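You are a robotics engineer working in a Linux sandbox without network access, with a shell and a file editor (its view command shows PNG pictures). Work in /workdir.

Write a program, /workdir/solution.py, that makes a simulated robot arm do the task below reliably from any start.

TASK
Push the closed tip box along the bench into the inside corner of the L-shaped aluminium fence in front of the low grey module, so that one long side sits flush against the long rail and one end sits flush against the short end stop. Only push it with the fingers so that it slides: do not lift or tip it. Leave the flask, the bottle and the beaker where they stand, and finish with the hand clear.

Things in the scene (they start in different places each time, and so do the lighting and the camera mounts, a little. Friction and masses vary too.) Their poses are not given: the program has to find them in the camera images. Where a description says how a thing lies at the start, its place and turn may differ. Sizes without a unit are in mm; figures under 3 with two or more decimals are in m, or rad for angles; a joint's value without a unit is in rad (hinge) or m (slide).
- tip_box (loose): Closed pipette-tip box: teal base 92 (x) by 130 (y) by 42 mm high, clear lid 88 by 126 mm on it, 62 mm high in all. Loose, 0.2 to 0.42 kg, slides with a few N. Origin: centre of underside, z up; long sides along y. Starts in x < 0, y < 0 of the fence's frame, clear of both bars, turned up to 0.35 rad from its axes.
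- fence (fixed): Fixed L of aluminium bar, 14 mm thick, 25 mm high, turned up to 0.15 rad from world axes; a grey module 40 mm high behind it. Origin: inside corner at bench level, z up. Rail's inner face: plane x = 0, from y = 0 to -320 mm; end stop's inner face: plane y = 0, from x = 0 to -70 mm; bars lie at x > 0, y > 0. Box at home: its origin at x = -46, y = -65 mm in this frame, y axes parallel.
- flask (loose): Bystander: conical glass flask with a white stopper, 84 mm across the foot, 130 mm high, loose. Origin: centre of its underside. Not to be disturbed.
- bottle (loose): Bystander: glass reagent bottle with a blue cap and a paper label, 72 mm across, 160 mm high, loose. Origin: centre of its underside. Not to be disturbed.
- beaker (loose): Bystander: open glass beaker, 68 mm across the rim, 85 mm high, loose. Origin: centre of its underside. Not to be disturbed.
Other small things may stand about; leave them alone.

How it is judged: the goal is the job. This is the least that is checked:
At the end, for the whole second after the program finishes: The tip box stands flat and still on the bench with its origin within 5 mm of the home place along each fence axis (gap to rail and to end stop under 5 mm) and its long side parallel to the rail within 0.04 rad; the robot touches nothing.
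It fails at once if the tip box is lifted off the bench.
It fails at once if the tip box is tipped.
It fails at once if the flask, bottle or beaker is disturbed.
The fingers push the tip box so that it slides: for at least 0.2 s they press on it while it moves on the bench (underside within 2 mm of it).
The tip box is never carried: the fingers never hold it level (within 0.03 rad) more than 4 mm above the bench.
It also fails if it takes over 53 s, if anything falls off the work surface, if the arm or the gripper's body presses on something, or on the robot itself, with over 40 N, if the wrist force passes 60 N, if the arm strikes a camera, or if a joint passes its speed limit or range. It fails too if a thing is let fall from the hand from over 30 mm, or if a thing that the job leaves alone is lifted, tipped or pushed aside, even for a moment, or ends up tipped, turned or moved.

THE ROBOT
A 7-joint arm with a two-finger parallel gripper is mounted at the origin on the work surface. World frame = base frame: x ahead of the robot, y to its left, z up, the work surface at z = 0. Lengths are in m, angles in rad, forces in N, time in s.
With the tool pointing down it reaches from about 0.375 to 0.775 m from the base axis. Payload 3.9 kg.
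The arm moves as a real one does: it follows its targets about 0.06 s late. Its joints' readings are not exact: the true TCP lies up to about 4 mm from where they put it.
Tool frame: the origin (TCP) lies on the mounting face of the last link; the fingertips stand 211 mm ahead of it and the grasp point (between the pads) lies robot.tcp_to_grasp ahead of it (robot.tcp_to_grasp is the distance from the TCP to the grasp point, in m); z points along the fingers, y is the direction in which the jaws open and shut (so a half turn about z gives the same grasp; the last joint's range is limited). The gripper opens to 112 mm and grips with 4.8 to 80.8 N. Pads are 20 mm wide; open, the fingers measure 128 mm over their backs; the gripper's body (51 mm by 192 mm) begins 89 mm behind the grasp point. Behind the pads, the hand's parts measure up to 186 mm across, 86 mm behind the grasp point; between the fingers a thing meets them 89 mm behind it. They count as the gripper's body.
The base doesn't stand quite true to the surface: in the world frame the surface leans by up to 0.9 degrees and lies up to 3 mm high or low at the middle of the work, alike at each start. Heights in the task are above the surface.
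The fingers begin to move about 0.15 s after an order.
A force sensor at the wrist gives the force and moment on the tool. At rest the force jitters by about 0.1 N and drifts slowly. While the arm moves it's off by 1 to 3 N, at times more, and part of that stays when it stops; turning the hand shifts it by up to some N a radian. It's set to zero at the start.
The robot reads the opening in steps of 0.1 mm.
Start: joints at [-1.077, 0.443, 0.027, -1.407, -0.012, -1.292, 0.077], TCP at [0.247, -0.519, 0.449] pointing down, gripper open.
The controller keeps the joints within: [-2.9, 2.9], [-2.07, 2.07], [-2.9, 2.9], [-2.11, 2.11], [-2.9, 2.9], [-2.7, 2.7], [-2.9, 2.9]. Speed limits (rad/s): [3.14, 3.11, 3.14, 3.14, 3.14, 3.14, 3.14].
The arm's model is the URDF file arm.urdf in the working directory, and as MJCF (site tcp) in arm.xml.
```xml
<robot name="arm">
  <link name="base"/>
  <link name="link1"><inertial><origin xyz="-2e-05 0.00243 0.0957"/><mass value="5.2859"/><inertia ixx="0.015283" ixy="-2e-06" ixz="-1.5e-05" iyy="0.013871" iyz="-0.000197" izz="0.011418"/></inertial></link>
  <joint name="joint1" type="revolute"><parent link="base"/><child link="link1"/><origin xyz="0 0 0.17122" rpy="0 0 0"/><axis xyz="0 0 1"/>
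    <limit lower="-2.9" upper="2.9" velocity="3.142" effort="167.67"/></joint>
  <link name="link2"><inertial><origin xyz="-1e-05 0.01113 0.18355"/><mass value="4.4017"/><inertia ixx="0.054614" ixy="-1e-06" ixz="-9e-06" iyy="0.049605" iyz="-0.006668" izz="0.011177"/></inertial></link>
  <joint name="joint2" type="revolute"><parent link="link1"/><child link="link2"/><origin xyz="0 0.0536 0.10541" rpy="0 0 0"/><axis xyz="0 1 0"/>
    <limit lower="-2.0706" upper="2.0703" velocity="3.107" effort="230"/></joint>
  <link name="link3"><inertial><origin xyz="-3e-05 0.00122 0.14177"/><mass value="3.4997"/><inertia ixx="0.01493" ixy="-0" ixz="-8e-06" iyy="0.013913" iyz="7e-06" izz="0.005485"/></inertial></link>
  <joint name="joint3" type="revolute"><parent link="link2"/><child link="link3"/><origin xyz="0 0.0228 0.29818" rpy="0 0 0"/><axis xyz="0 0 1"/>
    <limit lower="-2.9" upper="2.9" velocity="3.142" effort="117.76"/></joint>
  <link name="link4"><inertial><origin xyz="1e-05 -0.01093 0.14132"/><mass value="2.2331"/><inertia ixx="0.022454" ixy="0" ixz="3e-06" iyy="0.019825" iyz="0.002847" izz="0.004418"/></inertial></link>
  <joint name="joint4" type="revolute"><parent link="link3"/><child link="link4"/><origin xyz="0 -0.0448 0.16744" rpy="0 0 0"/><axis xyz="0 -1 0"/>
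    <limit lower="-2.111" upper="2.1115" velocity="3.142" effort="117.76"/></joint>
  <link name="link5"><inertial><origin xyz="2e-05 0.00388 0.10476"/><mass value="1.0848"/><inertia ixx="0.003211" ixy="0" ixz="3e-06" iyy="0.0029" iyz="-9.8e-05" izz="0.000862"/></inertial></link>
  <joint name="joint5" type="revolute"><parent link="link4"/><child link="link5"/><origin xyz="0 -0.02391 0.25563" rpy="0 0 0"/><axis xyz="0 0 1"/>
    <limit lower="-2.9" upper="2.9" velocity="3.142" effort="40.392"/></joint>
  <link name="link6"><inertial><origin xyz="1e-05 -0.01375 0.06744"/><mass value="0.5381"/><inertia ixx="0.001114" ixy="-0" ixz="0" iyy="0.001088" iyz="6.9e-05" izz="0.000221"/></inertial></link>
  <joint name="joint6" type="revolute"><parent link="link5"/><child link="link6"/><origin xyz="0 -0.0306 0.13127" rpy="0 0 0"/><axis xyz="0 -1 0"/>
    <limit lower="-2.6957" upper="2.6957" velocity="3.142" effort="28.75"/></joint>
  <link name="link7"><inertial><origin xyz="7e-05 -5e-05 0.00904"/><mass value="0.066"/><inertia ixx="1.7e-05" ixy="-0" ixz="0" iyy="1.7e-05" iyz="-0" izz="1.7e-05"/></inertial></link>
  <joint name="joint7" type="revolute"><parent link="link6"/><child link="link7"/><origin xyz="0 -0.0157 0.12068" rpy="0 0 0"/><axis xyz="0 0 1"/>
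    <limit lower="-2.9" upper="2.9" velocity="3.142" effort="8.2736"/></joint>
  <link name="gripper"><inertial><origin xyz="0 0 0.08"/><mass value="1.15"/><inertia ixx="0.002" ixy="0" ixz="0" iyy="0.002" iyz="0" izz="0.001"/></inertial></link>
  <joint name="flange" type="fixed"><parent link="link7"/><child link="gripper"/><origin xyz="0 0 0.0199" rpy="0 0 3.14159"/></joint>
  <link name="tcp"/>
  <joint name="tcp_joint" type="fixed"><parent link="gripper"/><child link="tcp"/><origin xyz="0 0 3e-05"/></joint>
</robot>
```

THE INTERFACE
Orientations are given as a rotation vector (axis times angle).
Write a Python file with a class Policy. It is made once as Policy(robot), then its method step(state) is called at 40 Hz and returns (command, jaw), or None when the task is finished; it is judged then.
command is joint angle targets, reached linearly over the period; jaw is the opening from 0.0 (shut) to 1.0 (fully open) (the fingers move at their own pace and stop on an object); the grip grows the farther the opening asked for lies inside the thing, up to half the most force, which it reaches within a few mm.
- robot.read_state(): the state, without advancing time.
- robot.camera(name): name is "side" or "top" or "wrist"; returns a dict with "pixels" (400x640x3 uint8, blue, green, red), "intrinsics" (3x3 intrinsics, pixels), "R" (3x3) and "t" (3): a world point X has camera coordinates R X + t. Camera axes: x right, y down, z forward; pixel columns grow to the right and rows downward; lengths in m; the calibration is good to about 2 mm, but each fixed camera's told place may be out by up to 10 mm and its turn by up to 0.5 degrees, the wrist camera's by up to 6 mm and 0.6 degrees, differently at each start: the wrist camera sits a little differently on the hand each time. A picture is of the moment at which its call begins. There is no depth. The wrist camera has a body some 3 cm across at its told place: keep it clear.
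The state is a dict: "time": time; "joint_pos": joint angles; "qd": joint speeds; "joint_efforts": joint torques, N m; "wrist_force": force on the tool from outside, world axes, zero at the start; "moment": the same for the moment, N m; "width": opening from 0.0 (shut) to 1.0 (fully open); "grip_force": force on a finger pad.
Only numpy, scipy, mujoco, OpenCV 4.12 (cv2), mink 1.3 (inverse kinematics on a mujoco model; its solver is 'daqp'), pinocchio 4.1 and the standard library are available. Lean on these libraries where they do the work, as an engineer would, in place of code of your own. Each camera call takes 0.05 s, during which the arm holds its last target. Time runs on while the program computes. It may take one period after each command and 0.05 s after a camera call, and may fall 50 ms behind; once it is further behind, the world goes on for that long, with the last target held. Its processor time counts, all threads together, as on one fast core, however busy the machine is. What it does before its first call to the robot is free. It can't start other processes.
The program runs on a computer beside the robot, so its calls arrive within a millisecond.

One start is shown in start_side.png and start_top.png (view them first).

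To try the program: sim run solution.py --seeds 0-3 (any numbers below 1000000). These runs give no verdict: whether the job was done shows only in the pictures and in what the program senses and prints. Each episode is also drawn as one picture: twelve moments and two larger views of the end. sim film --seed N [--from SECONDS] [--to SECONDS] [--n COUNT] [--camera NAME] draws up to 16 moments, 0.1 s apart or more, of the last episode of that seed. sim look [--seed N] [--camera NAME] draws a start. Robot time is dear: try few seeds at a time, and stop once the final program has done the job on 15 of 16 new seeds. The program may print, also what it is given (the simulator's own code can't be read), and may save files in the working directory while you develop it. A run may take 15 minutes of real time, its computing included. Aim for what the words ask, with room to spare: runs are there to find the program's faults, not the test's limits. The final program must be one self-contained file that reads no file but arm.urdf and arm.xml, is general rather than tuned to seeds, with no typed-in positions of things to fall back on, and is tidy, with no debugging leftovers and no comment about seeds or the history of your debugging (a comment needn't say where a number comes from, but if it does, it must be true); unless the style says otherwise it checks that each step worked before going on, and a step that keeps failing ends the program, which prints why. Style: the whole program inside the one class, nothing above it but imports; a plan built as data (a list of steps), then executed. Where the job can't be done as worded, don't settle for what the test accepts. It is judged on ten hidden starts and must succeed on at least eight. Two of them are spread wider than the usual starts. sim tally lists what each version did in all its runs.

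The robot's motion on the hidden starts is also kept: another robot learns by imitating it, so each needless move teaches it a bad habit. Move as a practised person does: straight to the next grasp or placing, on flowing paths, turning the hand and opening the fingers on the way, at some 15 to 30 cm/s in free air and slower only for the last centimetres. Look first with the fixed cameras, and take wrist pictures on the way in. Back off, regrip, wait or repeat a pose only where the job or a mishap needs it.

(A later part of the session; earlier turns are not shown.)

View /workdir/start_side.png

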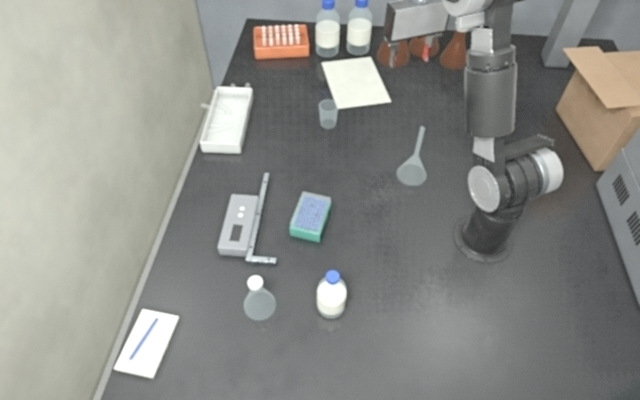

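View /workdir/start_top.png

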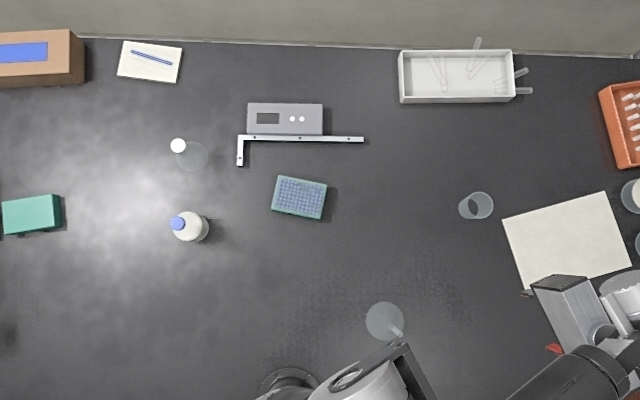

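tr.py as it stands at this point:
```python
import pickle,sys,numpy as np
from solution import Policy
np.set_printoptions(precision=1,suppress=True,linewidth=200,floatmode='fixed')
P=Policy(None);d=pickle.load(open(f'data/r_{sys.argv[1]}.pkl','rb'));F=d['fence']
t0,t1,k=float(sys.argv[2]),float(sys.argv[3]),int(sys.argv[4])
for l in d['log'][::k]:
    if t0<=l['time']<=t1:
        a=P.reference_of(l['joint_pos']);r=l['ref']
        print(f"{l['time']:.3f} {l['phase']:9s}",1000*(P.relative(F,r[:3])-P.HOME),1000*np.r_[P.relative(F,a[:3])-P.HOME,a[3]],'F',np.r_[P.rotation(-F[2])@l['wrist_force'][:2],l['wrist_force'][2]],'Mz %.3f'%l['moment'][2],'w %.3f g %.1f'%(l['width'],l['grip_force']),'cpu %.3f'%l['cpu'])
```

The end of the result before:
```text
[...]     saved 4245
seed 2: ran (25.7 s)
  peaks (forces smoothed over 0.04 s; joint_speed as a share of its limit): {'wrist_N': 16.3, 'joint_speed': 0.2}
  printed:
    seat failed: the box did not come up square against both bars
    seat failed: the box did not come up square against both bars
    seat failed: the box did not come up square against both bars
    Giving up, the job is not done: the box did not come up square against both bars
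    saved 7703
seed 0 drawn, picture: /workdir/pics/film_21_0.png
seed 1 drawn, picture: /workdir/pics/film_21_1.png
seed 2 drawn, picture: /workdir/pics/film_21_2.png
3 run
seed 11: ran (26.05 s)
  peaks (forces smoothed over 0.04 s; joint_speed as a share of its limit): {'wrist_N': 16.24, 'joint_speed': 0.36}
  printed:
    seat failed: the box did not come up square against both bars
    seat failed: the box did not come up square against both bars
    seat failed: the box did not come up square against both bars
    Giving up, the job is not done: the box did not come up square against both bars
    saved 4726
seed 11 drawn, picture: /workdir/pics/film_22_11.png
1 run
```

```bash
cd /workdir; sed -i "s/'Mz %.3f'%l\['moment'\]\[2\]/'M',1000*l['moment']/" tr.py; python tr.py 6684 5.2 9.6 4; python tr.py 7703 5.2 9.6 4; python t3.py 6684 4245 7703 4726 | grep wrist
```

```text
5.200 push      [-18.5 -16.5   4.3] [-24.3 -20.5   6.2  14.6] F [ -9.6 -10.3   0.4] M [-345.9  535.5  120.8] w 0.999 g 0.6 cpu 0.000
5.300 push      [-12.3 -12.0   3.9] [-16.6 -15.1   3.6  14.4] F [-9.0 -9.3  0.5] M [-330.1  493.3  117.8] w 0.999 g 0.6 cpu 0.000
5.400 push      [-8.5 -9.3  3.9] [-10.9 -11.1   3.6  14.1] F [-10.1  -8.3   0.0] M [-325.1  485.7  118.6] w 0.999 g 0.6 cpu 0.000
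5.500 seat      [-6.3 -7.6  3.9] [-7.7 -8.8  3.6 13.9] F [-10.1  -9.4   0.9] M [-342.1  512.8  120.7] w 0.999 g 0.6 cpu 0.000
5.600 seat      [-4.7 -6.0  3.9] [-5.9 -7.4  3.4 14.1] F [-9.7 -9.0 -0.2] M [-353.4  479.8  113.4] w 0.999 g 0.5 cpu 0.000
5.700 seat      [-3.2 -4.5  3.9] [-4.3 -5.9  3.4 14.2] F [-9.5 -9.1 -0.8] M [-338.4  462.6  109.5] w 0.999 g 0.4 cpu 0.001
5.800 seat      [-1.7 -3.0  3.9] [-2.8 -4.4  3.5 14.3] F [-9.2 -8.9 -1.0] M [-323.8  460.2  112.2] w 0.999 g 0.4 cpu 0.000
5.900 seat      [-0.2 -1.5  5.0] [-1.8 -3.0  4.1 14.2] F [-11.2 -10.1   0.1] M [-431.6  891.5  260.5] w 0.999 g 1.2 cpu 0.002
6.000 seat      [ 0.9  0.0 12.2] [-1.4 -1.9  5.5 14.0] F [-14.1 -10.3   2.9] M [-377.9 1615.9  444.5] w 0.999 g 2.5 cpu 0.000
6.100 seat      [ 1.6  1.2 24.2] [-0.9 -1.2 13.5 13.9] F [-14.4 -14.1   3.2] M [-1296.5  1712.6   405.8] w 0.999 g 3.2 cpu 0.000
6.200 seat      [ 2.3  1.8 35.9] [-0.2 -0.8 25.1 13.9] F [-14.2 -16.2   2.9] M [-1635.9  1660.4   371.1] w 0.999 g 4.0 cpu 0.001
6.300 seat      [ 3.2  2.0 46.1] [ 0.5 -0.4 37.6 13.9] F [-15.2 -17.8   3.2] M [-1849.4  1920.9   161.8] w 0.999 g 4.8 cpu 0.000
6.400 seat      [ 3.4  2.4 32.5] [ 0.5 -0.4 41.3 13.8] F [-17.1 -16.6   6.0] M [-1794.2  2215.7  -318.6] w 0.999 g 4.8 cpu 0.000
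6.500 seat      [ 3.4  2.9 40.3] [ 0.6 -0.5 35.0 13.8] F [-17.7 -16.7   6.0] M [-1595.0  2434.1   670.8] w 0.999 g 5.5 cpu 0.000
6.600 seat      [ 3.5  3.2 43.8] [ 0.5 -0.4 40.1 13.8] F [-17.8 -17.0   4.7] M [-1789.2  2390.3  -181.2] w 0.999 g 5.1 cpu 0.000
6.700 seat      [ 3.4  3.5 32.6] [ 0.5 -0.4 38.8 13.8] F [-16.8 -18.5   6.9] M [-2155.8  2302.5   100.8] w 0.999 g 5.7 cpu 0.000
6.800 seat      [ 3.5  3.4 47.6] [ 0.6 -0.5 35.9 13.8] F [-17.5 -18.6   5.8] M [-2010.1  2422.8   507.9] w 0.999 g 5.8 cpu 0.001
6.900 seat      [ 3.6  3.4 36.8] [ 0.4 -0.4 41.4 13.8] F [-17.6 -18.6   4.8] M [-2227.0  2369.0  -438.1] w 0.999 g 5.6 cpu 0.000
7.000 seat      [ 3.7  3.5 37.5] [ 0.6 -0.5 35.6 13.8] F [-17.6 -18.3   5.3] M [-2025.7  2416.2   612.6] w 0.999 g 6.0 cpu 0.000
7.100 seat      [ 3.7  3.5 46.5] [ 0.6 -0.4 38.5 13.8] F [-17.8 -18.4   4.3] M [-2122.3  2499.7     8.6] w 0.999 g 5.8 cpu 0.000
7.200 seat      [ 3.6  3.6 31.5] [ 0.5 -0.4 40.5 13.8] F [-18.1 -18.3   6.6] M [-2153.7  2421.3  -253.8] w 0.999 g 5.6 cpu 0.001
7.300 seat      [ 3.5  3.6 43.0] [ 0.6 -0.5 35.0 13.8] F [-18.1 -18.6   6.7] M [-2028.8  2559.9   685.7] w 0.999 g 6.1 cpu 0.000
7.400 seat      [ 3.5  3.7 41.6] [ 0.5 -0.4 40.8 13.8] F [-18.0 -18.5   6.8] M [-2203.2  2432.8  -366.8] w 0.999 g 5.6 cpu 0.000
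7.500 seat      [ 3.4  3.7 33.3] [ 0.6 -0.4 37.6 13.8] F [-17.7 -18.3   6.8] M [-2048.6  2414.4   297.2] w 0.999 g 5.9 cpu 0.001
7.600 seat      [ 3.5  3.4 48.2] [ 0.6 -0.4 35.9 13.8] F [-16.9 -20.6   6.5] M [-2557.9  2340.9   405.3] w 0.999 g 6.3 cpu 0.000
7.700 seat      [ 3.5  3.3 35.8] [ 0.5 -0.4 41.3 13.8] F [-17.7 -17.9   5.5] M [-2113.9  2395.3  -451.1] w 0.999 g 5.6 cpu 0.000
7.800 seat      [ 3.5  3.6 37.3] [ 0.6 -0.5 35.0 13.8] F [-17.7 -17.4   5.8] M [-1881.6  2463.1   657.6] w 0.999 g 6.2 cpu 0.000
7.900 seat      [ 3.5  3.8 46.3] [ 0.6 -0.4 38.1 13.8] F [-17.2 -17.2   5.7] M [-1926.3  2303.6    36.3] w 0.999 g 5.7 cpu 0.000
8.000 seat      [ 3.6  4.1 31.7] [ 0.5 -0.4 40.0 13.8] F [-17.6 -17.6   5.4] M [-1977.2  2341.7  -184.4] w 0.999 g 5.6 cpu 0.000
8.100 seat      [ 3.7  3.9 43.8] [ 0.6 -0.4 35.2 13.8] F [-16.9 -19.7   5.6] M [-2365.5  2393.2   576.0] w 0.999 g 6.5 cpu 0.000
8.200 seat      [ 3.8  3.6 39.7] [ 0.4 -0.3 41.0 13.8] F [-17.6 -20.2   5.3] M [-2618.9  2412.4  -514.7] w 0.999 g 6.4 cpu 0.001
8.300 seat      [ 3.9  3.3 32.8] [ 0.6 -0.4 37.0 13.8] F [-16.9 -19.8   6.5] M [-2416.7  2333.3   301.6] w 0.999 g 6.6 cpu 0.002
8.400 seat      [ 3.9  2.9 46.2] [ 0.6 -0.4 36.4 13.8] F [-17.0 -20.0   6.7] M [-2416.2  2339.8   277.9] w 0.999 g 6.5 cpu 0.001
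8.500 seat      [ 4.0  2.6 32.9] [ 0.4 -0.3 40.8 13.8] F [-17.5 -20.1   6.5] M [-2615.9  2402.1  -484.0] w 0.999 g 6.4 cpu 0.000
8.600 seat      [ 4.0  2.3 37.0] [ 0.6 -0.4 35.0 13.8] F [-17.4 -20.1   6.5] M [-2392.9  2419.9   618.3] w 0.999 g 6.7 cpu 0.000
8.700 seat      [ 4.1  2.0 41.0] [ 0.5 -0.4 39.5 13.8] F [-17.2 -20.3   6.5] M [-2534.5  2341.9  -311.5] w 0.999 g 6.4 cpu 0.000
8.800 seat      [ 4.2  1.7 27.8] [ 0.5 -0.3 39.1 13.8] F [-17.0 -19.8   6.3] M [-2516.3  2316.1  -127.3] w 0.999 g 6.5 cpu 0.000
8.900 seat      [ 4.2  1.4 41.2] [ 0.6 -0.4 35.2 13.8] F [-17.4 -20.0   6.4] M [-2397.2  2404.0   584.0] w 0.999 g 6.7 cpu 0.000
9.000 seat      [ 4.2  1.0 34.2] [ 0.4 -0.3 40.8 13.8] F [-17.7 -20.3   6.5] M [-2613.3  2398.7  -463.6] w 0.999 g 6.4 cpu 0.000
9.100 seat      [ 4.3  0.7 30.6] [ 0.6 -0.4 36.1 13.8] F [-17.5 -20.0   6.6] M [-2408.6  2359.9   458.5] w 0.999 g 6.7 cpu 0.000
9.200 seat      [ 4.3  0.4 42.1] [ 0.6 -0.4 37.3 13.8] F [-16.9 -20.2   6.2] M [-2431.7  2301.3    82.5] w 0.999 g 6.4 cpu 0.000
9.300 seat      [ 4.3  0.0 27.1] [ 0.4 -0.3 40.9 13.8] F [-17.8 -20.4   6.5] M [-2608.4  2406.5  -469.9] w 0.999 g 6.3 cpu 0.001
9.400 seat      [ 4.4 -0.3 34.9] [ 0.6 -0.4 35.2 13.8] F [-17.3 -20.0   6.5] M [-2392.8  2405.5   579.7] w 0.999 g 6.7 cpu 0.000
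9.500 seat      [ 3.5 -1.2 34.9] [ 0.5 -0.4 37.9 13.8] F [-17.2 -19.9   6.4] M [-2448.9  2309.9    44.7] w 0.999 g 6.4 cpu 0.000
9.600 seat      [-0.4 -5.5 34.9] [ 0.5 -0.5 39.8 13.4] F [-12.6 -12.3   8.8] M [-878.0 1264.8   29.6] w 0.999 g 3.8 cpu 0.001
5.200 push      [-20.1 -22.6   3.6] [-25.6 -28.1  -3.7  14.5] F [-2.2  1.4  1.3] M [-222.1  256.0    1.2] w 0.999 g 1.1 cpu 0.000
5.300 push      [-13.2 -16.9   4.9] [-18.1 -21.6   4.4  14.3] F [-2.6  1.9  1.5] M [-224.6  219.1    5.9] w 0.999 g 1.0 cpu 0.000
5.400 push      [ -8.3 -12.8   4.9] [-11.6 -15.8   6.3  14.0] F [-2.7  2.9  2.1] M [-187.8  192.8   12.7] w 0.999 g 1.0 cpu 0.000
5.500 seat      [ -5.4 -10.5   4.9] [ -7.2 -11.9   5.7  13.8] F [-3.0  1.7  2.1] M [-179.2  193.3    6.6] w 0.999 g 0.9 cpu 0.000
5.600 seat      [-3.6 -8.7  4.9] [-5.0 -9.9  4.9 13.8] F [-2.6  2.3  2.0] M [-206.5  210.7    3.3] w 0.999 g 0.9 cpu 0.000
5.700 seat      [-2.0 -7.2  6.5] [-3.9 -8.6  4.7 13.8] F [-4.2  0.5  2.1] M [-386.4  689.7  176.2] w 0.999 g 1.8 cpu 0.000
5.800 seat      [-1.0 -5.7 16.1] [-3.7 -7.6  5.8 13.7] F [-7.5 -0.7  4.2] M [-394.1 1493.4  373.3] w 0.999 g 3.2 cpu 0.001
5.900 seat      [-0.4 -4.4 27.4] [-3.0 -6.4 15.9 13.6] F [-7.4 -0.8  4.5] M [-279.7 1479.5  370.7] w 0.999 g 3.2 cpu 0.000
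6.000 seat      [ 0.2 -2.9 37.7] [-2.3 -5.1 27.3 13.7] F [-7.6 -0.4  3.7] M [-271.5 1444.2  369.5] w 0.999 g 3.1 cpu 0.000
6.100 seat      [ 0.8 -1.4 48.0] [-1.6 -3.7 37.9 13.7] F [-7.7  0.0  3.5] M [-269.1 1429.0  389.7] w 0.999 g 3.1 cpu 0.001
6.200 seat      [ 1.5  0.1 57.8] [-1.1 -2.4 48.5 13.7] F [-7.9 -0.6  3.8] M [-435.8 1609.2  314.7] w 0.999 g 3.4 cpu 0.000
6.300 seat      [ 1.9  1.2 53.0] [-1.0 -1.5 53.5 13.6] F [-9.1 -2.2  6.3] M [-687.0 1914.3  -92.9] w 0.999 g 4.3 cpu 0.002
6.400 seat      [ 2.0  2.3 50.4] [-1.0 -0.5 50.8 13.6] F [-9.7 -2.4  5.9] M [-606.5 1922.6  316.5] w 0.999 g 4.7 cpu 0.000
6.500 seat      [ 2.2  3.2 58.9] [-1.0  0.6 50.9 13.6] F [-9.5 -5.2  5.8] M [-1265.1  1956.9   234.1] w 0.999 g 5.1 cpu 0.000
6.600 seat      [ 2.3  3.3 53.0] [-1.1  0.7 53.5 13.6] F [-10.7  -6.5   7.9] M [-1670.7  2127.7  -228.3] w 0.999 g 5.5 cpu 0.000
6.700 seat      [ 2.2  3.5 53.5] [-1.0  0.6 50.3 13.5] F [-10.5  -6.4   8.2] M [-1555.0  2203.1   383.8] w 0.999 g 5.9 cpu 0.000
6.800 seat      [ 2.2  3.6 61.8] [-1.0  0.6 52.6 13.6] F [-9.9 -6.0  8.0] M [-1609.2  2100.7  -106.6] w 0.999 g 5.5 cpu 0.001
6.900 seat      [ 2.1  3.8 47.2] [-1.1  0.7 54.0 13.5] F [-10.6  -6.1   7.4] M [-1695.5  2073.4  -282.0] w 0.999 g 5.5 cpu 0.001
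7.000 seat      [ 2.3  3.5 59.4] [-1.0  0.6 48.9 13.6] F [-9.9 -7.5  6.6] M [-1863.1  2101.4   515.1] w 0.999 g 6.1 cpu 0.001
7.100 seat      [ 2.4  3.5 55.5] [-1.1  0.7 55.0 13.6] F [-10.0  -7.6   4.7] M [-2065.5  2055.4  -548.8] w 0.999 g 5.7 cpu 0.000
7.200 seat      [ 2.6  3.4 49.5] [-1.0  0.7 50.8 13.6] F [-9.4 -7.4  4.8] M [-1894.1  1942.0   240.7] w 0.999 g 5.9 cpu 0.000
7.300 seat      [ 2.7  3.3 62.7] [-1.0  0.6 50.4 13.6] F [-9.6 -7.4  6.1] M [-1879.2  1991.2   181.5] w 0.999 g 5.8 cpu 0.001
7.400 seat      [ 2.5  3.2 49.1] [-1.1  0.7 54.7 13.5] F [-11.3  -7.6   8.2] M [-2127.9  2170.0  -520.4] w 0.999 g 5.9 cpu 0.001
7.500 seat      [ 2.3  3.1 54.5] [-1.0  0.6 48.8 13.5] F [-11.0  -7.7   7.9] M [-1892.5  2267.8   555.5] w 0.999 g 6.4 cpu 0.002
7.600 seat      [ 2.2  3.0 58.4] [-1.1  0.7 53.5 13.5] F [-10.6  -7.4   8.2] M [-2021.3  2128.3  -365.2] w 0.999 g 5.9 cpu 0.000
7.700 seat      [ 2.0  2.9 45.8] [-1.1  0.7 52.7 13.5] F [-10.8  -7.1   7.9] M [-2008.6  2120.7  -109.0] w 0.999 g 6.1 cpu 0.001
7.800 seat      [ 1.9  2.8 59.9] [-1.0  0.6 48.9 13.5] F [-11.0  -7.7   7.9] M [-1905.3  2252.7   538.6] w 0.999 g 6.4 cpu 0.002
7.900 seat      [ 1.7  2.6 52.7] [-1.1  0.7 54.6 13.5] F [-11.2  -7.6   7.8] M [-2101.8  2175.0  -516.6] w 0.999 g 5.9 cpu 0.026
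8.000 seat      [ 1.6  2.6 49.8] [-1.0  0.6 49.7 13.5] F [-10.7  -7.5   8.3] M [-1912.2  2198.9   445.0] w 0.999 g 6.4 cpu 0.002
8.100 seat      [ 1.5  2.4 61.8] [-1.0  0.7 51.0 13.5] F [-10.0  -7.5   8.4] M [-1927.2  2107.4    74.1] w 0.999 g 6.0 cpu 0.000
8.200 seat      [ 1.4  2.3 47.3] [-1.1  0.7 54.7 13.5] F [-11.0  -7.6   8.1] M [-2110.1  2184.1  -532.8] w 0.999 g 5.9 cpu 0.001
8.300 seat      [ 1.3  2.2 54.8] [-1.0  0.6 48.9 13.5] F [-10.9  -7.7   8.0] M [-1890.7  2244.5   534.2] w 0.999 g 6.4 cpu 0.000
8.400 seat      [ 1.2  2.1 56.6] [-1.1  0.7 53.9 13.5] F [-10.6  -7.4   8.0] M [-2052.0  2144.1  -423.1] w 0.999 g 5.9 cpu 0.000
8.500 seat      [ 1.1  2.0 45.2] [-1.0  0.7 52.2 13.5] F [-10.4  -7.6   7.9] M [-1984.9  2121.9   -19.1] w 0.999 g 6.1 cpu 0.000
8.600 seat      [ 1.0  1.8 60.2] [-1.0  0.6 49.0 13.5] F [-10.7  -7.8   7.7] M [-1901.2  2231.9   468.6] w 0.999 g 6.3 cpu 0.000
8.700 seat      [ 0.9  1.7 50.5] [-1.1  0.7 54.7 13.5] F [-11.0  -7.7   8.0] M [-2126.6  2180.6  -539.0] w 0.999 g 5.9 cpu 0.000
8.800 seat      [ 1.2  1.7 50.5] [-1.0  0.6 49.3 13.5] F [-8.2 -6.8  9.3] M [-1751.0  1640.9   412.6] w 0.999 g 5.5 cpu 0.000
8.900 seat      [ 1.7  1.8 59.6] [-1.1  0.7 52.0 13.5] F [-7.7 -6.3  8.1] M [-1814.1  1519.2  -173.1] w 0.999 g 5.3 cpu 0.000
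9.000 seat      [ 2.2  1.9 44.6] [-1.2  0.7 54.3 13.4] F [-8.4 -6.4  7.2] M [-1952.7  1512.8  -442.7] w 0.999 g 5.2 cpu 0.000
9.100 seat      [ 2.8  2.1 55.2] [-1.0  0.6 48.4 13.4] F [-8.1 -6.2  6.7] M [-1728.1  1592.3   448.2] w 0.999 g 5.6 cpu 0.000
9.200 seat      [ 3.1  2.2 53.9] [-1.1  0.7 54.1 13.5] F [-11.6  -7.3   6.3] M [-2065.7  2359.5  -512.7] w 0.999 g 6.2 cpu 0.001
9.300 seat      [ 2.9  2.1 45.2] [-1.0  0.7 51.0 13.4] F [-10.9  -7.1   8.5] M [-1913.4  2188.7   177.2] w 0.999 g 6.5 cpu 0.000
9.400 seat      [ 2.7  2.1 60.2] [-1.0  0.6 49.0 13.4] F [-10.9  -7.1   7.9] M [-1845.7  2241.8   407.0] w 0.999 g 6.6 cpu 0.000
9.500 seat      [ 2.5  2.0 56.1] [-1.1  0.7 54.3 13.4] F [-11.2  -7.3   8.0] M [-2074.2  2215.2  -526.0] w 0.999 g 6.1 cpu 0.002
9.600 seat      [ 0.2 -0.7 56.1] [-1.1  0.7 54.3 13.4] F [-11.2  -7.4   8.1] M [-2060.4  2222.7  -524.5] w 0.999 g 6.1 cpu 0.000
   wrist [0.512  0.0652 0.0217] [ 0.6688  0.1813 -0.1326] [-0.1402 -0.1358  0.1543] mount [ 0.0017  0.0064 -0.0008] 0.97 0.075
   wrist [ 0.6172  0.1242 -0.1411] [ 0.671   0.181  -0.1364] [-0.0456 -0.0636 -0.0047] mount [ 0.0015  0.0065 -0.0011] 0.96 0.058
   wrist [ 0.6166  0.1241 -0.149 ] [ 0.6709  0.1809 -0.1368] [-0.0461 -0.0637 -0.0122] mount [ 0.0016  0.0063 -0.0014] 0.95 0.057
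   wrist [0.4832 0.0553 0.0775] [0.61   0.255  0.1496] [-0.1552 -0.1786 -0.0721] mount [-0.0037  0.006  -0.0005] 0.96 0.056
   wrist [0.5773 0.1876 0.1393] [0.613  0.2557 0.1435] [-0.0451 -0.0623 -0.0042] mount [-0.004   0.0063 -0.0011] 0.96 0.057
   wrist [0.5772 0.1875 0.1379] [0.6135 0.2558 0.141 ] [-0.0456 -0.0625 -0.0032] mount [-0.0038  0.0062 -0.0008] 0.95 0.056
   wrist [ 0.5179  0.0216 -0.4344] [ 0.6822  0.1553 -0.1164] [-0.1476 -0.152  -0.318 ] mount [0.0012 0.007  0.0021] 0.97 0.054
   wrist [ 0.6288  0.0992 -0.1286] [ 0.6999  0.1551 -0.1323] [-0.0631 -0.0648  0.0037] mount [0.0013 0.0072 0.0031] 0.95 0.056
   wrist [ 0.6292  0.0991 -0.1291] [ 0.6827  0.1571 -0.1216] [-0.0461 -0.0641 -0.0074] mount [0.0012 0.007  0.0025] 0.95 0.053
   wrist [ 0.4378  0.0474 -0.3957] [ 0.6144  0.1587 -0.1258] [-0.1612 -0.1326 -0.2699] mount [0.0025 0.0065 0.0031] 0.97 0.057
   wrist [ 0.561   0.1023 -0.1414] [ 0.6146  0.1591 -0.1332] [-0.0456 -0.0634 -0.0082] mount [0.0027 0.0066 0.0034] 0.94 0.054
   wrist [ 0.561   0.1023 -0.1416] [ 0.6149  0.1588 -0.1347] [-0.0458 -0.0633 -0.0069] mount [0.0025 0.0066 0.0031] 0.94 0.057
```

```bash
cd /workdir; python t3.py 7703 4726 >/dev/null; for k in 7703 4245 4726; do python tr.py $k 3.7 4.5 2 | cut -c1-150; echo; done
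```

View /workdir/m.png

```text
3.700 push      [-113.6  -95.8 -313.1] [-111.7  -92.0 -305.5   29.0] F [-0.5  1.5 -0.2] M [-28.7  37.1  -4.2] w 0.999 g 0.0 cpu 0.002
3.750 push      [-113.1  -95.6 -313.1] [-112.0  -92.0 -305.6   23.6] F [-1.1  2.6 -0.0] M [-24.9  29.2  -2.8] w 0.999 g 0.0 cpu 0.000
3.800 push      [-111.8  -94.9 -313.1] [-112.3  -92.3 -306.3   19.9] F [-1.0  2.9  0.3] M [-35.5  57.2  -6.3] w 0.999 g 0.0 cpu 0.000
3.850 push      [-109.8  -93.9 -313.1] [-112.2  -92.5 -306.9   17.5] F [-0.9  2.4  0.9] M [-30.9  -3.1  -3.5] w 0.999 g 0.0 cpu 0.000
3.900 push      [-107.4  -92.7 -313.1] [-112.8  -92.7 -307.0   15.8] F [-2.7  2.3 -0.3] M [-35.5 203.5  -1.0] w 0.999 g 0.0 cpu 0.000
3.950 push      [-104.9  -91.4 -313.1] [-110.9  -92.3 -307.9   15.2] F [-1.2  2.6 -0.1] M [-33.7 128.9  -2.2] w 0.999 g 0.0 cpu 0.001
4.000 push      [-102.7  -90.2 -313.1] [-107.0  -91.5 -310.0   15.5] F [-0.3  3.6 -0.1] M [-0.2 12.5 -1.9] w 0.999 g 0.0 cpu 0.000
4.050 push      [-100.9  -89.1 -313.1] [-103.8  -91.1 -312.1   15.9] F [-0.2  2.3 -1.3] M [ 45.0 134.3  34.9] w 0.999 g 0.2 cpu 0.000
4.100 push      [ -99.3  -87.9 -313.1] [-101.4  -90.9 -314.4   16.0] F [-0.9  2.2 -0.4] M [-18.7 118.9  24.0] w 0.999 g 0.2 cpu 0.000
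4.150 push      [ -97.6  -86.5 -312.6] [ -99.6  -90.6 -316.4   16.0] F [-1.9  2.4  0.0] M [-21.7 141.7  23.7] w 0.999 g 0.3 cpu 0.000
4.200 push      [ -95.3  -84.7 -310.5] [ -98.0  -90.0 -317.6   16.0] F [-1.8  1.8  0.4] M [-119.3  231.1  -11.9] w 0.999 g 0.4 cpu 0.001
4.250 push      [ -92.5  -82.4 -306.2] [ -96.4  -88.7 -317.0   15.9] F [-1.8  1.5  0.4] M [-196.0  256.8  -20.0] w 0.999 g 0.5 cpu 0.000
4.300 push      [ -89.3  -79.7 -298.9] [ -94.0  -86.5 -314.0   16.0] F [-1.4  1.8 -0.1] M [-177.0  242.2  -15.6] w 0.999 g 0.5 cpu 0.000
4.350 push      [ -85.6  -76.7 -288.4] [ -90.8  -83.7 -309.8   16.0] F [-2.3  1.7 -0.6] M [-164.3  221.4  -43.9] w 0.999 g 0.4 cpu 0.001
4.400 push      [ -81.8  -73.5 -274.5] [ -87.3  -80.4 -299.2   16.0] F [-2.6  1.4 -0.1] M [-155.2  200.2  -22.6] w 0.999 g 0.4 cpu 0.001
4.450 push      [ -77.9  -70.3 -257.4] [ -83.4  -76.9 -285.2   15.9] F [-1.8  2.6  0.8] M [-163.2  210.9  -28.9] w 0.999 g 0.5 cpu 0.000
4.500 push      [ -74.1  -67.2 -237.7] [ -79.5  -73.3 -268.4   15.8] F [-3.3  2.3  3.1] M [-256.0  215.2  -32.2] w 0.999 g 0.7 cpu 0.000

3.700 lower     [-121.9 -124.5  -63.4] [-119.0 -121.3  -55.4   35.8] F [ 1.0  8.6 -1.4] M [ 15.7  34.1 145.5] w 0.999 g 0.0 cpu 0.000
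3.750 push      [-121.8 -124.5  -63.4] [-119.2 -121.3  -55.5   29.0] F [ 2.8  9.1 -0.5] M [ 22.3  26.6 138.9] w 0.999 g 0.0 cpu 0.000
3.800 push      [-121.3 -124.1  -63.4] [-119.5 -121.4  -56.0   23.7] F [ 2.1  8.9 -0.3] M [ 20.5  18.6 149.3] w 0.999 g 0.0 cpu 0.000
3.850 push      [-120.3 -123.1  -63.4] [-119.9 -121.6  -57.1   19.9] F [ 1.4  9.3 -1.1] M [  3.5  47.2 148.5] w 0.999 g 0.0 cpu 0.000
3.900 push      [-118.6 -121.6  -63.4] [-119.8 -121.6  -58.4   17.6] F [ 1.3  9.4 -0.1] M [ 33.4 -34.6 137.4] w 0.999 g 0.0 cpu 0.000
3.950 push      [-116.6 -119.8  -63.4] [-120.3 -121.6  -59.0   16.1] F [ 0.7  9.1 -0.9] M [ 34.4  17.0 164.0] w 0.999 g 0.0 cpu 0.000
4.000 push      [-114.5 -118.0  -63.4] [-120.0 -121.6  -63.2   15.3] F [ 0.0  8.9 -0.5] M [-26.2 111.4 136.3] w 0.999 g 0.0 cpu 0.000
4.050 push      [-112.6 -116.3  -63.4] [-117.2 -121.1  -66.2   15.4] F [1.1 9.5 0.3] M [-18.8  60.2 142.2] w 0.999 g 0.0 cpu 0.000
4.100 push      [-111.0 -114.9  -63.4] [-113.8 -119.8  -67.3   15.8] F [1.3 9.0 0.1] M [  3.4 -10.1 136.1] w 0.999 g 0.0 cpu 0.000
4.150 push      [-109.6 -113.5  -63.4] [-111.7 -117.9  -67.3   16.0] F [1.6 8.6 0.6] M [-40.4  51.3 156.5] w 0.999 g 0.2 cpu 0.001
4.200 push      [-108.1 -111.9  -63.4] [-110.2 -116.1  -67.0   16.1] F [0.8 8.5 0.3] M [-56.6 100.7 171.3] w 0.999 g 0.2 cpu 0.000
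4.250 push      [-106.1 -109.8  -63.2] [-108.9 -114.3  -67.1   16.0] F [0.5 7.2 0.2] M [-234.3  116.8  131.2] w 0.999 g 0.5 cpu 0.000
4.300 push      [-103.5 -107.2  -62.7] [-107.3 -112.2  -67.0   16.0] F [0.9 7.9 0.6] M [-246.0  146.9  137.0] w 0.999 g 0.5 cpu 0.000
4.350 push      [-100.6 -104.2  -61.8] [-105.1 -109.7  -66.7   16.0] F [0.7 7.6 1.2] M [-238.0  152.4  139.5] w 0.999 g 0.5 cpu 0.000
4.400 push      [ -97.3 -100.8  -60.4] [-102.3 -106.6  -65.9   15.9] F [0.1 8.4 1.9] M [-228.4  138.6  132.6] w 0.999 g 0.5 cpu 0.000
4.450 push      [-93.8 -97.2 -58.3] [ -99.0 -103.0  -64.6   15.9] F [0.2 8.0 1.6] M [-227.5  133.5  134.0] w 0.999 g 0.5 cpu 0.000
4.500 push      [-90.4 -93.6 -55.7] [-95.6 -99.2 -62.7  15.8] F [0.6 8.6 2.1] M [-214.2  136.2  136.0] w 0.999 g 0.6 cpu 0.000

3.700 push      [-126.5  -76.2 -260.8] [-125.3  -72.5 -253.2   26.2] F [ 1.2  2.4 -0.1] M [-21.3  55.2   0.4] w 0.999 g 0.0 cpu 0.000
3.750 push      [-125.7  -75.7 -260.8] [-125.4  -72.6 -253.5   21.8] F [ 1.8  2.1 -0.9] M [-26.5  69.5  -3.7] w 0.999 g 0.0 cpu 0.001
3.800 push      [-124.1  -74.8 -260.8] [-125.3  -72.7 -254.2   18.9] F [ 2.3  1.7 -1.2] M [-15.2  32.4   1.5] w 0.999 g 0.0 cpu 0.001
3.850 push      [-121.9  -73.5 -260.8] [-125.6  -73.0 -256.2   17.0] F [ 2.8  2.0 -0.3] M [-5.0 46.7  6.9] w 0.999 g 0.0 cpu 0.000
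3.900 push      [-119.5  -72.1 -260.8] [-124.8  -73.3 -257.3   16.0] F [ 1.4  1.5 -1.1] M [-35.7 163.5   2.1] w 0.999 g 0.0 cpu 0.000
3.950 push      [-117.1  -70.8 -260.8] [-121.8  -72.6 -256.3   15.9] F [2.1 2.0 0.3] M [-51.9  62.6  -1.6] w 0.999 g 0.0 cpu 0.001
4.000 push      [-115.1  -69.6 -260.8] [-118.7  -71.0 -257.1   16.2] F [3.0 2.1 0.5] M [-5.3 34.1  3.6] w 0.999 g 0.0 cpu 0.001
4.050 push      [-113.4  -68.6 -260.8] [-116.2  -69.4 -257.6   16.3] F [1.6 2.1 0.1] M [ 22.7 131.4  19.7] w 0.999 g 0.1 cpu 0.001
4.100 push      [-111.6  -67.6 -260.6] [-114.2  -68.3 -258.6   16.2] F [2.0 0.8 0.3] M [-63.6 144.3  -0.5] w 0.999 g 0.3 cpu 0.000
4.150 push      [-109.4  -66.4 -259.7] [-112.5  -67.4 -259.4   16.1] F [0.7 0.6 0.7] M [-101.9  234.3    5.0] w 0.999 g 0.5 cpu 0.000
4.200 push      [-106.5  -64.8 -257.1] [-110.7  -66.4 -259.8   16.0] F [0.2 1.0 0.4] M [-83.2 292.7   2.7] w 0.999 g 0.6 cpu 0.000
4.250 push      [-103.1  -62.9 -252.3] [-108.2  -65.3 -259.1   16.1] F [0.3 1.6 0.3] M [-117.5  293.0    1.0] w 0.999 g 0.6 cpu 0.000
4.300 push      [ -99.1  -60.7 -244.8] [-105.0  -63.6 -256.1   16.1] F [ 0.4  1.1 -0.8] M [-132.8  278.4   -5.7] w 0.999 g 0.6 cpu 0.000
4.350 push      [ -94.9  -58.4 -234.5] [-101.1  -61.5 -251.4   16.0] F [2.1 0.7 1.3] M [-113.0  280.8    0.5] w 0.999 g 0.6 cpu 0.001
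4.400 push      [ -90.5  -56.0 -221.5] [ -96.8  -59.2 -244.1   15.9] F [1.5 1.4 1.7] M [-124.8  259.5   -6.0] w 0.999 g 0.7 cpu 0.001
4.450 push      [ -86.1  -53.5 -205.9] [ -92.3  -56.7 -231.9   15.8] F [0.8 1.7 1.9] M [-119.2  248.8   -7.7] w 0.999 g 0.7 cpu 0.000
4.500 push      [ -81.7  -51.1 -188.4] [ -87.9  -54.2 -217.2   15.6] F [0.9 0.5 1.8] M [-116.8  237.6   -8.5] w 0.999 g 0.7 cpu 0.000
```

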